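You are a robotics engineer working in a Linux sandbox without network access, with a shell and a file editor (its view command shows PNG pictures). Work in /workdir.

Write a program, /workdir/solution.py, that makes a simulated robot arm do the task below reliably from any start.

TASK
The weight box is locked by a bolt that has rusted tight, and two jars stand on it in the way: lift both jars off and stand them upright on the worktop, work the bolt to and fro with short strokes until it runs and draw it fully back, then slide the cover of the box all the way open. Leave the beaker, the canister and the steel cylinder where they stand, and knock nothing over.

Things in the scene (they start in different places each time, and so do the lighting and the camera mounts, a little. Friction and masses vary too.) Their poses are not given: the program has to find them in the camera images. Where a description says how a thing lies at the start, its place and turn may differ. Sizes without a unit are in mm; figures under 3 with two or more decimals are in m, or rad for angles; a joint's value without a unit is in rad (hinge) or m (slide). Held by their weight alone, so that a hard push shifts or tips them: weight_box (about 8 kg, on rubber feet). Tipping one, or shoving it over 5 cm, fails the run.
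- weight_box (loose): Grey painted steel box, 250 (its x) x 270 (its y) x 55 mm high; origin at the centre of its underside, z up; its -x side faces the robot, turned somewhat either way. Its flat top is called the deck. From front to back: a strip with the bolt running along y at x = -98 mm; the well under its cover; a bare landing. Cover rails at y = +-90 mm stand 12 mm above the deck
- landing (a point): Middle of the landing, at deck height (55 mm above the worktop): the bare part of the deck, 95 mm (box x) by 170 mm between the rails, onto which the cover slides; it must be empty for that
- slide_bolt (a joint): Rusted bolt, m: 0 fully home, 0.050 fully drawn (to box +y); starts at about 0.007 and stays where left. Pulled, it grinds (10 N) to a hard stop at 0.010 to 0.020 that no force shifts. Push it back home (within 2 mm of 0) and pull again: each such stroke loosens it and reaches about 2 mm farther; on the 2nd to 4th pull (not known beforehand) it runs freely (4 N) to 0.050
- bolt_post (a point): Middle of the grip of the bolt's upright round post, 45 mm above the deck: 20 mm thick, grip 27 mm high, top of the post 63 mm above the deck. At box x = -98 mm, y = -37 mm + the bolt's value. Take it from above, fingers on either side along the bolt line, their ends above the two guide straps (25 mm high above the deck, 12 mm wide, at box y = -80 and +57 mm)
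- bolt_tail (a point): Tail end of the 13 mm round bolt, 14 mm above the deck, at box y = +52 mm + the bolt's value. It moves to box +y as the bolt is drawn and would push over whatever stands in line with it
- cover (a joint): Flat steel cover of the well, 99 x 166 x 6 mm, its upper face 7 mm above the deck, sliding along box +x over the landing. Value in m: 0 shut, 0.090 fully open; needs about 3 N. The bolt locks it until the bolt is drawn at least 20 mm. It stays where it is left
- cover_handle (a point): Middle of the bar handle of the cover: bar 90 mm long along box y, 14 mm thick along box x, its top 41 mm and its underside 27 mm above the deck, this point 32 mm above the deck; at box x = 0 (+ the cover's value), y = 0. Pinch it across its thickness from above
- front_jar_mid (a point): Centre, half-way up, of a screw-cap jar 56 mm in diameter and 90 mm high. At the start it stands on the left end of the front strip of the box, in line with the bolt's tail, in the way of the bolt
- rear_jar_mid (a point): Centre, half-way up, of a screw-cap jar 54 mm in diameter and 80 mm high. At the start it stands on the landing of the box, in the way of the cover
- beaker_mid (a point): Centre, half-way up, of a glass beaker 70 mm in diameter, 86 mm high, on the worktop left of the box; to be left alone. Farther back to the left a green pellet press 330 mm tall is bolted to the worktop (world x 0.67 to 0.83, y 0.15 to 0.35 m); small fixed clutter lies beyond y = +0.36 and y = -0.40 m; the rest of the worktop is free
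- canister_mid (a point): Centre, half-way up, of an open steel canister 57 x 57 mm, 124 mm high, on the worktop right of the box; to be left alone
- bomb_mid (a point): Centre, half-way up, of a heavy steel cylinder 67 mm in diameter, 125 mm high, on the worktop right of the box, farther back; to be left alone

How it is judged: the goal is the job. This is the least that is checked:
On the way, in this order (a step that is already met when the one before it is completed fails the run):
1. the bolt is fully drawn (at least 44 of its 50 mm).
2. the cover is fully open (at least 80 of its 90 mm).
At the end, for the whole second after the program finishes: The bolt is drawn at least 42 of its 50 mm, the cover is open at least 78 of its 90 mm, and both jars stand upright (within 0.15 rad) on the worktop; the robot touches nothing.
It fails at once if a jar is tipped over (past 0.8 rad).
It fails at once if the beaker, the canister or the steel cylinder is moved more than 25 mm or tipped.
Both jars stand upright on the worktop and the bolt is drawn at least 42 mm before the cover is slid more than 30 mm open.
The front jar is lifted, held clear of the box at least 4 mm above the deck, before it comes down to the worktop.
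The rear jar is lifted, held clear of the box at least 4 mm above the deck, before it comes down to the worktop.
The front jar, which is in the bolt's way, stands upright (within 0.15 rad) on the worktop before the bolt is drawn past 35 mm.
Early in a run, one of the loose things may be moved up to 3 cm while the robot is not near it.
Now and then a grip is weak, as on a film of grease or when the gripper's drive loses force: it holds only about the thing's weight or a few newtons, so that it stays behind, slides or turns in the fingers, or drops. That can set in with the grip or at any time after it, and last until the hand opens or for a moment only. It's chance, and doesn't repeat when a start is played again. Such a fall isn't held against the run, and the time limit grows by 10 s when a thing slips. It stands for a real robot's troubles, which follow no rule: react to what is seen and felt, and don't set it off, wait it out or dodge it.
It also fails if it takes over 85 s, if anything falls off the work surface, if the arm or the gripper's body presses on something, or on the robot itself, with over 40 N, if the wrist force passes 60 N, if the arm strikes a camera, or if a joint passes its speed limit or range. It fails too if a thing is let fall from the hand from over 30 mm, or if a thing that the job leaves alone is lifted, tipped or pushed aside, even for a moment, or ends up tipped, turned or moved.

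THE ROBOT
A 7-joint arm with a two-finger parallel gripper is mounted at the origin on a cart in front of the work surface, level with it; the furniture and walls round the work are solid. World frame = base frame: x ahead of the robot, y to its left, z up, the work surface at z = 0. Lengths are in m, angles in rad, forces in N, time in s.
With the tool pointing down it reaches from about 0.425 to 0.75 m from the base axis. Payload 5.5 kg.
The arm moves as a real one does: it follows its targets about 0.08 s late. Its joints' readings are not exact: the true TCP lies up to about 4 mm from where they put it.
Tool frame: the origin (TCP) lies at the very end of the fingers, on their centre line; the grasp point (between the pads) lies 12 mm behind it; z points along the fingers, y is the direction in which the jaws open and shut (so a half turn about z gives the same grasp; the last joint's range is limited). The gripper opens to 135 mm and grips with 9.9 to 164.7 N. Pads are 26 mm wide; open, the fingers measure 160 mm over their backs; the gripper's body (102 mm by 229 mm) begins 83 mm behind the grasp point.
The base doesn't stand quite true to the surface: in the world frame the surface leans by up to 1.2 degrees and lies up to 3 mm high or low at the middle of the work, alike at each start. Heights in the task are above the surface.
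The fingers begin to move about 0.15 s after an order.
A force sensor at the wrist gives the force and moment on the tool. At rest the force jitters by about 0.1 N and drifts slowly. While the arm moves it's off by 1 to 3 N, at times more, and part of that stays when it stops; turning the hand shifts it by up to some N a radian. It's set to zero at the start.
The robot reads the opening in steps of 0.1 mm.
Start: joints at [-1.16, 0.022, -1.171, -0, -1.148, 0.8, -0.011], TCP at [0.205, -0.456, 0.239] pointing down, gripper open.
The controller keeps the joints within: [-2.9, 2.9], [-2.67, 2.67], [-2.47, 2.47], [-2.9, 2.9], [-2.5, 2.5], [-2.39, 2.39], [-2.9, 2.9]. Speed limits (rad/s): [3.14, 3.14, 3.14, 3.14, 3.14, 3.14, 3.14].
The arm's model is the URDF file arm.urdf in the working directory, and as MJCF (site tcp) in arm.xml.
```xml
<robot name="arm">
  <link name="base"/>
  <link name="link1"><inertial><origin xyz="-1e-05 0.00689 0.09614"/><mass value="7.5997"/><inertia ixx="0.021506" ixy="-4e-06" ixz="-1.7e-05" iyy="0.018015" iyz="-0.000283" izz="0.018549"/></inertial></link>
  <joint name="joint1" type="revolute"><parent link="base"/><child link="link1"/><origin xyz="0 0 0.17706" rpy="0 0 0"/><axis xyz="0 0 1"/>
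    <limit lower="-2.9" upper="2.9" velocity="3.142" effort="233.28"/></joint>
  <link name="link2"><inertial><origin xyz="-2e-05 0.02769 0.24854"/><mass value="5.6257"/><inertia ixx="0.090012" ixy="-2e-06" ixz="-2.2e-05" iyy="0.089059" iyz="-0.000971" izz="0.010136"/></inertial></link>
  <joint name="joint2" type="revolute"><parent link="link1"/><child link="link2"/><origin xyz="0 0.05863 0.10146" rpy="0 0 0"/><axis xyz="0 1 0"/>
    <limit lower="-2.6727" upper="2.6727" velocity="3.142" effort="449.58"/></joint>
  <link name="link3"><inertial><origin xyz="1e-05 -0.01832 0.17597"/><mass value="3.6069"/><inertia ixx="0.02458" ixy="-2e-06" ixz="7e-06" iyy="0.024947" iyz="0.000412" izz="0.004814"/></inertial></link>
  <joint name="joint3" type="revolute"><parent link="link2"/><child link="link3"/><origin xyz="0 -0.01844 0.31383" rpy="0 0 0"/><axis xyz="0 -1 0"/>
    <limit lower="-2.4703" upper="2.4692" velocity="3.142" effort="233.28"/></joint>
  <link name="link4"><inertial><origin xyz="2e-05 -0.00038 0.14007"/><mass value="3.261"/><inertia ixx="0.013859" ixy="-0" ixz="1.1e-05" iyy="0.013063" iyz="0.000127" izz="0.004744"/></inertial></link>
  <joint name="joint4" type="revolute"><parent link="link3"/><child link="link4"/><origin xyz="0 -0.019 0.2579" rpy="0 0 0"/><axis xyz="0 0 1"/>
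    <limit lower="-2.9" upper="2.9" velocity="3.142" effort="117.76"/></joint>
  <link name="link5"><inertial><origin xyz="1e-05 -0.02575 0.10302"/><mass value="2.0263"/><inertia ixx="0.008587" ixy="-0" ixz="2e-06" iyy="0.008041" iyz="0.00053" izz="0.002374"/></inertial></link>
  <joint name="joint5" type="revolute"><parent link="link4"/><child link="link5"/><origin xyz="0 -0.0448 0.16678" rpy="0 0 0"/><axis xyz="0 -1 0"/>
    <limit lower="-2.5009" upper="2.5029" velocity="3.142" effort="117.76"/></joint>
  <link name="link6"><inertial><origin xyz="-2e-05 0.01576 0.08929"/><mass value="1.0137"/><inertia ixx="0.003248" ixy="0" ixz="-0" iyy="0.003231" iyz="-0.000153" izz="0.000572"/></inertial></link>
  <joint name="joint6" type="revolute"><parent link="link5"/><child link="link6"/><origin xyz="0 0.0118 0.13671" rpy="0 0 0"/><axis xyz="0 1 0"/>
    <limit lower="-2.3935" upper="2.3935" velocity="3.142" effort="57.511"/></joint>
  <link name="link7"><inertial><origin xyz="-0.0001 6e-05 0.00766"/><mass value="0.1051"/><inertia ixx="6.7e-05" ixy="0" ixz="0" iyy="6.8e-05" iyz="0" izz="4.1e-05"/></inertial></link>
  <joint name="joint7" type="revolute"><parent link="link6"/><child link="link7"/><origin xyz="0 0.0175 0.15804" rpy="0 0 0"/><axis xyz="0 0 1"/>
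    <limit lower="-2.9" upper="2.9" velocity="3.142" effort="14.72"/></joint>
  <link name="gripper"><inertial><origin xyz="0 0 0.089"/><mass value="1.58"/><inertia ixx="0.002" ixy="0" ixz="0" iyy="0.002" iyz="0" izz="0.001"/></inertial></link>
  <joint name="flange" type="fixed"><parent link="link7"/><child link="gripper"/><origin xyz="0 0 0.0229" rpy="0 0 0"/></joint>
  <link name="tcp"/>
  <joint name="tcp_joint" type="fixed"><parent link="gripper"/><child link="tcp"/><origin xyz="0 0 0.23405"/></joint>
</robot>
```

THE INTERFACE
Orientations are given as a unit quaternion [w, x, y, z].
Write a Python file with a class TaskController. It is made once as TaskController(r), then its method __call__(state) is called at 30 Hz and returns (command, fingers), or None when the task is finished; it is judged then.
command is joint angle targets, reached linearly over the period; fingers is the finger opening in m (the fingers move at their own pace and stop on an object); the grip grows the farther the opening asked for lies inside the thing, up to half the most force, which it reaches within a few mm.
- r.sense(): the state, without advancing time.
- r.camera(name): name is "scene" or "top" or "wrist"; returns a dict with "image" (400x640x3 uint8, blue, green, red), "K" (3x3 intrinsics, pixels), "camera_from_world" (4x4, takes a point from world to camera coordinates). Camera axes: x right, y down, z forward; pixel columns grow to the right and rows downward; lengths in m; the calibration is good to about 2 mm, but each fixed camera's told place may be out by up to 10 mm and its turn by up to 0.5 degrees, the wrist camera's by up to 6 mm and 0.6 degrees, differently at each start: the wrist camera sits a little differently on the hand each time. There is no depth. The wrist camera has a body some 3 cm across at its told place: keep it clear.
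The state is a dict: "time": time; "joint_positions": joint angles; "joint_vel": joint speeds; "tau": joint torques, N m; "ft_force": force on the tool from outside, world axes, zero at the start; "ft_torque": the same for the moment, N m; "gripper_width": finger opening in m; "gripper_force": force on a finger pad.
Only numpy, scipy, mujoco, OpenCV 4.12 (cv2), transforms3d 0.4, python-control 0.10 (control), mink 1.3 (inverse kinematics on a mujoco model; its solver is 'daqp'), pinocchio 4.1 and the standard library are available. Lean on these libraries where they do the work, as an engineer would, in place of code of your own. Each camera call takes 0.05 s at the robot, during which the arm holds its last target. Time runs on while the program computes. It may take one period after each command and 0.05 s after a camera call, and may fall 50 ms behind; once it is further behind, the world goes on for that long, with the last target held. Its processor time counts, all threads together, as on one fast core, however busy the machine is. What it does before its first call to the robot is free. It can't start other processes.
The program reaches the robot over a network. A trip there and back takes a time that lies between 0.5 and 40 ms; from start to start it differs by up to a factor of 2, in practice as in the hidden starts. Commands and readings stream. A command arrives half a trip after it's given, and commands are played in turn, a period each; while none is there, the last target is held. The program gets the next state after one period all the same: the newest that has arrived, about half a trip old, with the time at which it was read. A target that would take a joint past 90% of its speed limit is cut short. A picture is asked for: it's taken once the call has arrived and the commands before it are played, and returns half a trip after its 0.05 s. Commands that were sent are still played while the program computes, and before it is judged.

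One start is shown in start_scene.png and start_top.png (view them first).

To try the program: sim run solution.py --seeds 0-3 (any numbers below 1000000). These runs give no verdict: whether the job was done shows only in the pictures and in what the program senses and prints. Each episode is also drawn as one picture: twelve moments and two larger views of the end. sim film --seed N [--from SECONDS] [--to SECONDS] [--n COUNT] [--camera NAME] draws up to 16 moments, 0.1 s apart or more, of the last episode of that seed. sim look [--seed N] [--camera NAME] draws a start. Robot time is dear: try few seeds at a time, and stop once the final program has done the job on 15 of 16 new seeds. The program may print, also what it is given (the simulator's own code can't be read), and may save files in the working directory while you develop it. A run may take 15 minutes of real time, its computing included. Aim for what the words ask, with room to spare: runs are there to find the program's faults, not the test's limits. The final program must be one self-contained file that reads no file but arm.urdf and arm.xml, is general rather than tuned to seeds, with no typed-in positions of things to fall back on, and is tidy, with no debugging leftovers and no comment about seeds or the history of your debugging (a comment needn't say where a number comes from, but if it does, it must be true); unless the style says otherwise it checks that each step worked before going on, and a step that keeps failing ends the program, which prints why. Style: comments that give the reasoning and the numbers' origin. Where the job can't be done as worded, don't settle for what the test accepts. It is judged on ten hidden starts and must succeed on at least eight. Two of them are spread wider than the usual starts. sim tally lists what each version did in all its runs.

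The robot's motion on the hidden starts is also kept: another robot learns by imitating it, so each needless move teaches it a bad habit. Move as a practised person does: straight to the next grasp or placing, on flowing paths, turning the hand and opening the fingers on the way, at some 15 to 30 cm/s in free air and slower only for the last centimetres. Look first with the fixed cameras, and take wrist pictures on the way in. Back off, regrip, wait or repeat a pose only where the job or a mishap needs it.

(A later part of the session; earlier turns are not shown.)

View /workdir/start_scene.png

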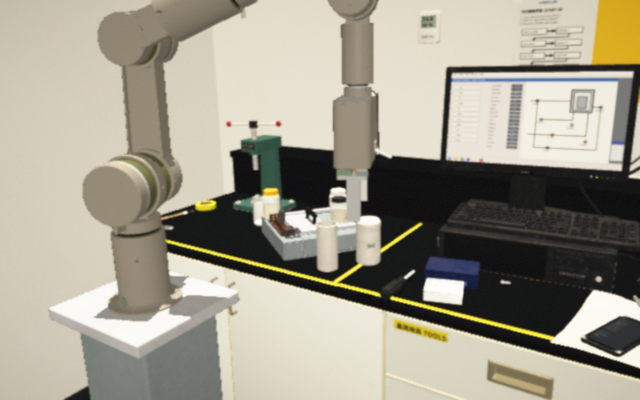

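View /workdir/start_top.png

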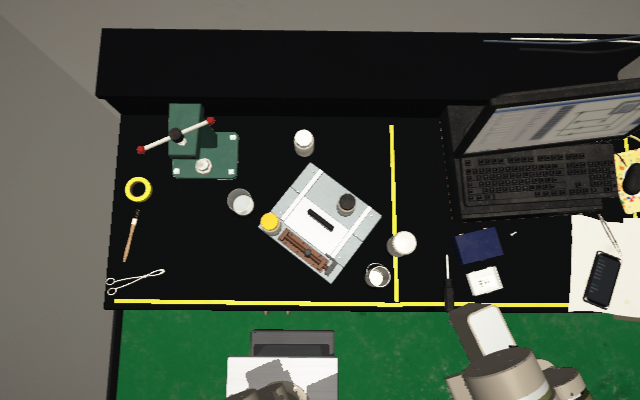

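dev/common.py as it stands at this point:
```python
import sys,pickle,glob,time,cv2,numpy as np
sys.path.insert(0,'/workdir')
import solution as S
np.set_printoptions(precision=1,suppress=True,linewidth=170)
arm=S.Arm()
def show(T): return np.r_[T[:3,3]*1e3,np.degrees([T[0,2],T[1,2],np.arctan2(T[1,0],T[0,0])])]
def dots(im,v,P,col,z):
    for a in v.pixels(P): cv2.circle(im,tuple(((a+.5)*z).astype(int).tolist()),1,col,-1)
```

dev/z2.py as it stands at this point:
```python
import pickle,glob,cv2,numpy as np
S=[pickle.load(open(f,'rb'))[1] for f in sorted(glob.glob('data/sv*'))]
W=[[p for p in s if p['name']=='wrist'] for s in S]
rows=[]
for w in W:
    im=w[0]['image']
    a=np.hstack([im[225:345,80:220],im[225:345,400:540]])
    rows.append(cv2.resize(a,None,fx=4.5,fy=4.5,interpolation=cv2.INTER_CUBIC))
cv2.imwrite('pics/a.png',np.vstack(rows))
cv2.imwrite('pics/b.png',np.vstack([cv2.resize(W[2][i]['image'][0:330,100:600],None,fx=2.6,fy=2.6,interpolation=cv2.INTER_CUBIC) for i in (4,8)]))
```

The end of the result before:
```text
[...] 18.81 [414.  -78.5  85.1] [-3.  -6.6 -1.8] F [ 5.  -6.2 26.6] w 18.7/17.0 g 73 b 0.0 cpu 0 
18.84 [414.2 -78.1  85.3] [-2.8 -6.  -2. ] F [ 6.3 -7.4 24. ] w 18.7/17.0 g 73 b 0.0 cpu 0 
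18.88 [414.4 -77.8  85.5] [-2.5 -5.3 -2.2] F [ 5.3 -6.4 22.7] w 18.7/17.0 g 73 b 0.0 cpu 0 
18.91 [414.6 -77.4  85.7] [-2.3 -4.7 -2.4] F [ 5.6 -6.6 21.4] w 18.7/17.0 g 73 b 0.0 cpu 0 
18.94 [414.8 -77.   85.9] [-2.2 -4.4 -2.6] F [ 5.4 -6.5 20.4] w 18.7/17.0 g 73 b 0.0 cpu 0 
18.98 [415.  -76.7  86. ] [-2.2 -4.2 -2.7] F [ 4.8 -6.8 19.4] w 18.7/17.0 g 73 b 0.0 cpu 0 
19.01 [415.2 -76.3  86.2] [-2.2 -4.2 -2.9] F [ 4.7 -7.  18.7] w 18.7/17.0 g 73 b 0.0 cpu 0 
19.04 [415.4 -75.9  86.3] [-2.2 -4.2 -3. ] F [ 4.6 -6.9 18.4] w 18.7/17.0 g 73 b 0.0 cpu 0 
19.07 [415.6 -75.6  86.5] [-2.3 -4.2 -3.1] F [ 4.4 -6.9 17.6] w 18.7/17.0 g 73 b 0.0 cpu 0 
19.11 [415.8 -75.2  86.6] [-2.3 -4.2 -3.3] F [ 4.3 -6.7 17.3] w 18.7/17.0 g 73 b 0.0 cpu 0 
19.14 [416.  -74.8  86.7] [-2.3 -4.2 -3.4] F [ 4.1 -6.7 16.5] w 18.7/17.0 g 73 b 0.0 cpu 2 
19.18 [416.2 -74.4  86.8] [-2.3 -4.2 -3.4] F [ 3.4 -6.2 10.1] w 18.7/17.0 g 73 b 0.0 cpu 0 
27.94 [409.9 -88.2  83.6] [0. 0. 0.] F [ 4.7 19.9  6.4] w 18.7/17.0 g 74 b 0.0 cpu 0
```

```bash
cd /workdir; sim film --seed 0 --from 14.6 --to 18.6 --n 16 --camera wrist; python - <<'E'
import sys;sys.path.insert(0,'dev')
from common import *
log,pics,ev,by=pickle.load(open(sorted(glob.glob('data/run*'))[-1],'rb'))
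B=[e for e in ev if e[1]=='box'][-1][3]
L=[l for l in log if 'work_bolt' in l['phase']]
im=np.full((900,1400,3),255,np.uint8)
Bi=np.linalg.inv(B)
P=np.array([S.apply(Bi,l['tip']) for l in L]);F=np.array([l['ft_force']@B[:3,:3] for l in L])
for x in range(0,22,2): cv2.line(im,(100+x*60,0),(100+x*60,900),(220,220,220));cv2.putText(im,str(x),(100+x*60,890),0,.6,0)
for y in range(-40,41,10): cv2.line(im,(0,450-y*10),(1400,450-y*10),(220,220,220));cv2.putText(im,str(y),(0,450-y*10),0,.6,0)
for k,c in ((1,(0,0,255)),(2,(255,150,0))):
    cv2.polylines(im,[np.c_[100+(P[:,1]+.037)*6e4,450-F[:,k]*10].astype(np.int32)],False,c)
cv2.imwrite('pics/b.png',im)
for l in L[:60:2]: print(round(l['time'],2),np.round(l['joint_positions']-L[0]['joint_positions'],5)*1e3,l['tau']-L[0]['tau'],l['ft_torque']*10)
E
```

View /workdir/pics/b.png

```text
picture: /workdir/pics/part_0_0.png
15.14 [0. 0. 0. 0. 0. 0. 0.] [0. 0. 0. 0. 0. 0. 0.] [ 8.1 -2.6 -0.1]
15.21 [-0. -0. -0. -0.  0.  0. -0.] [ 3.1  1.1  0.1 -0.   0.   0.1  0.1] [ 6.7 -2.3  0. ]
15.28 [-0. -0. -0. -0. -0.  0. -0.] [12.   4.2  1.  -0.1  0.4  0.2  0.7] [ 6.7 -2.4 -0.1]
15.34 [-0.   0.1  0.  -0.  -0.   0.  -0. ] [20.8  2.5  2.1 -0.2  1.   0.4  1.6] [ 6.7 -1.8 -0.2]
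15.41 [ 0.4  0.5  0.1 -0.2  0.   0.   1.3] [24.2  5.1  3.2 -0.2  1.5  0.6  1.8] [-11.2   2.6   0.3]
15.47 [ 1.3  0.7  0.1 -0.2  0.1 -0.   3.2] [24.8  6.6  4.9 -0.2  2.   1.   1.9] [-13.4  -0.9   0.5]
15.54 [ 2.8  0.8  0.2 -0.2  0.2 -0.1  5. ] [24.9  7.4  7.5 -0.2  2.4  1.5  1.9] [-16.   -6.8   0.6]
15.61 [ 4.4  0.9  0.2 -0.2  0.3 -0.2  6.9] [25.1  8.1 10.3 -0.2  2.9  2.3  1.9] [-18.5 -13.7   0.7]
15.68 [ 6.1  1.   0.2 -0.2  0.4 -0.3  8.8] [25.4  9.2 13.6 -0.2  3.6  3.1  1.9] [-21.5 -20.9   0.6]
15.74 [ 7.9  1.2  0.3 -0.3  0.5 -0.4 10.7] [25.7 10.8 17.4 -0.2  4.3  3.9  1.9] [-24.4 -28.4   0.7]
15.81 [ 9.8  1.7  0.8 -0.2  0.7 -0.3 12.5] [25.4  9.3 17.9 -0.2  4.9  5.   1.9] [-21.1 -20.1   0.6]
15.88 [11.6  2.4  1.5 -0.2  0.7 -0.2 14.4] [25.2  8.1 19.7 -0.2  5.8  6.1  1.9] [-19.5 -15.9   0.7]
15.94 [13.5  3.1  2.2 -0.2  0.7 -0.2 16.3] [25.1  7.2 21.2 -0.2  6.6  7.   1.9] [-18.2 -12.6   0.8]
16.01 [15.4  3.7  2.8 -0.3  0.7 -0.1 18.2] [26.7  6.6 22.5 -0.2  7.4  7.9  1.9] [-27.8  -6.    0.7]
16.07 [16.9  4.3  3.3 -1.1  0.6 -0.1 20. ] [28.3  6.  24.   2.1  8.2  8.7  2. ] [-32.3   1.1   0.9]
16.14 [18.4  4.8  3.8 -2.   0.5  0.  21.9] [29.4  5.6 25.3  3.2  8.9  9.4  2. ] [-37.1   8.2   1.1]
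16.21 [20.2  5.2  4.2 -2.3  0.5  0.  23.7] [27.9  4.7 26.3  3.   9.4 10.1  2. ] [-28.9   5.3   1. ]
16.27 [22.1  5.6  4.6 -2.3  0.5 -0.  25.6] [27.9  3.8 27.2  3.  10.  10.7  2. ] [-29.6   3.2   1. ]
16.34 [24.   6.1  5.  -2.3  0.5 -0.1 27.5] [27.9  3.1 27.8  3.  10.5 11.2  2. ] [-30.5   1.3   1. ]
16.41 [25.8  6.5  5.4 -2.3  1.3  0.9 29.3] [28.1  2.5 28.5  3.   8.9 10.5  2. ] [-30.8  -0.    1.1]
16.48 [27.3  7.   5.9 -2.7  1.9  1.8 31.1] [31.7  2.3 28.8  4.4  9.2 10.4  2. ] [-49.1   4.2   1.3]
16.54 [28.8  7.5  6.3 -3.7  2.1  2.3 33. ] [32.1  2.2 29.1  6.   9.4 10.3  2. ] [-51.8   5.4   1.3]
16.61 [30.2  8.   6.7 -4.7  2.4  3.  34.8] [33.7  2.1 29.3  7.5  9.6 10.2  2. ] [-58.9   7.6   1.6]
16.68 [27.8  8.1  6.6 -4.3  2.6  3.1 33.9] [ -6.1 -23.9  -5.3   7.1   3.8   2.6  -0.7] [15.9 -8.3  2.1]
16.74 [20.6  8.   6.  -4.4  2.2  3.4 22.1] [ -2.3 -31.6  -9.7   7.2   1.6   0.3   0.3] [19.5 16.4  0.6]
16.81 [15.   8.   6.  -4.4  1.2  3.3 15.7] [ -3.2 -42.1  -9.5   7.1   1.9   0.2   0. ] [18.  11.4  0.4]
16.88 [ 9.3  7.8  6.  -4.4  0.3  3.3  9.2] [ -3.3 -47.   -9.1   7.1   1.7   0.6  -0. ] [17.7 10.7  0.3]
16.94 [ 3.6  7.   5.8 -4.  -0.6  3.2  3. ] [ -7.3 -53.1  -5.8   6.1   1.1   1.2  -0.1] [45.5 -6.2 -0.1]
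17.01 [-1.3  6.   5.1 -0.9 -0.6  3.1 -3.1] [-10.8 -55.1  -4.4  -1.1  -0.9   1.6  -0.1] [ 56.6 -16.   -0.6]
17.07 [-2.8  5.7  4.5  0.3 -0.6  2.5 -5.3] [ 19.5 -29.1 -10.9  -0.3   1.3   0.1   1.3] [38.3 -6.4 -0.7]
```

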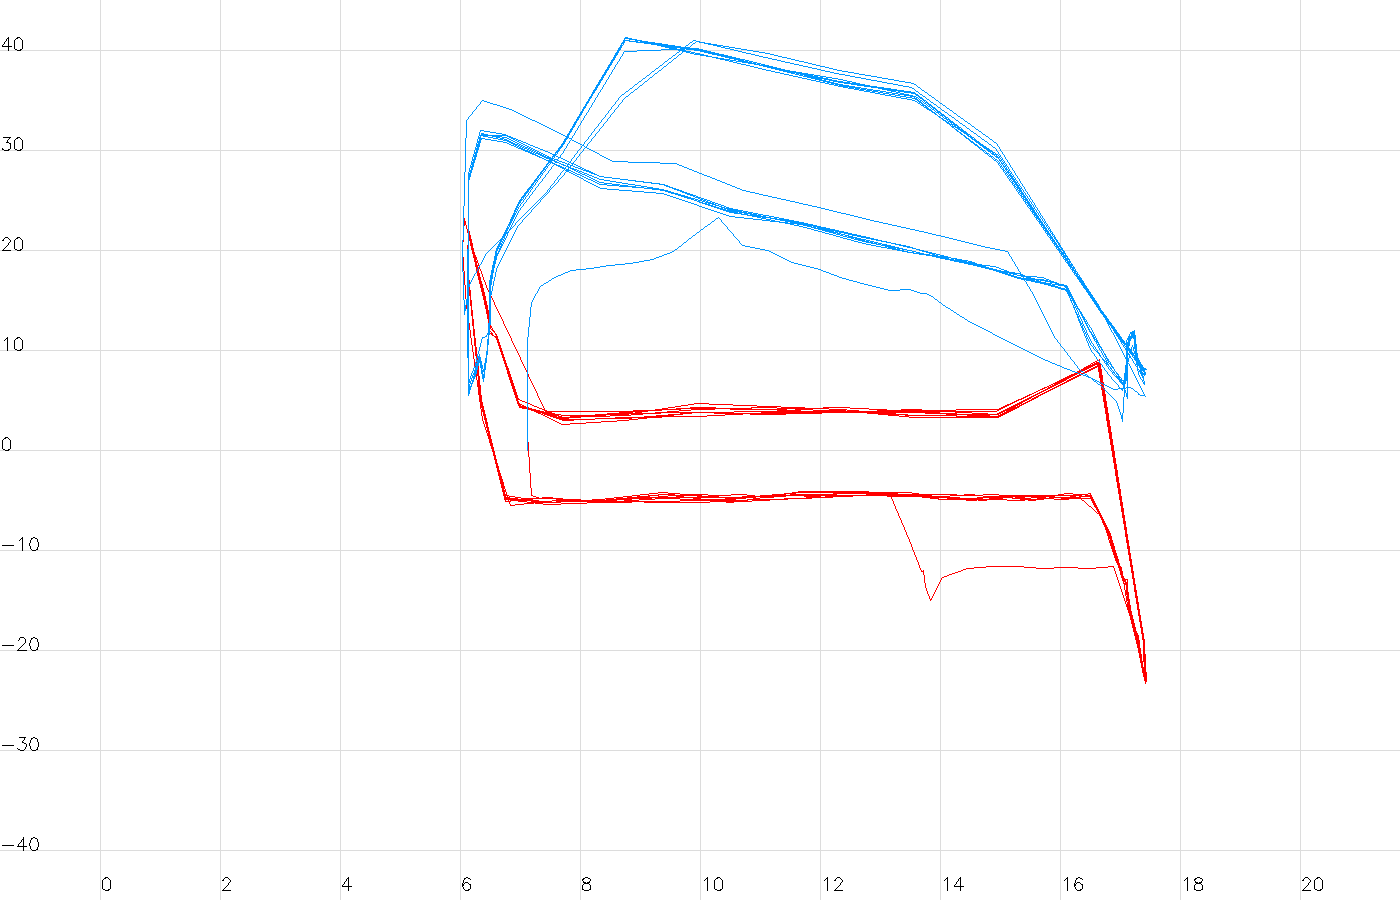

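View /workdir/pics/part_0_0.png

View /workdir/pics/film_5_0.png

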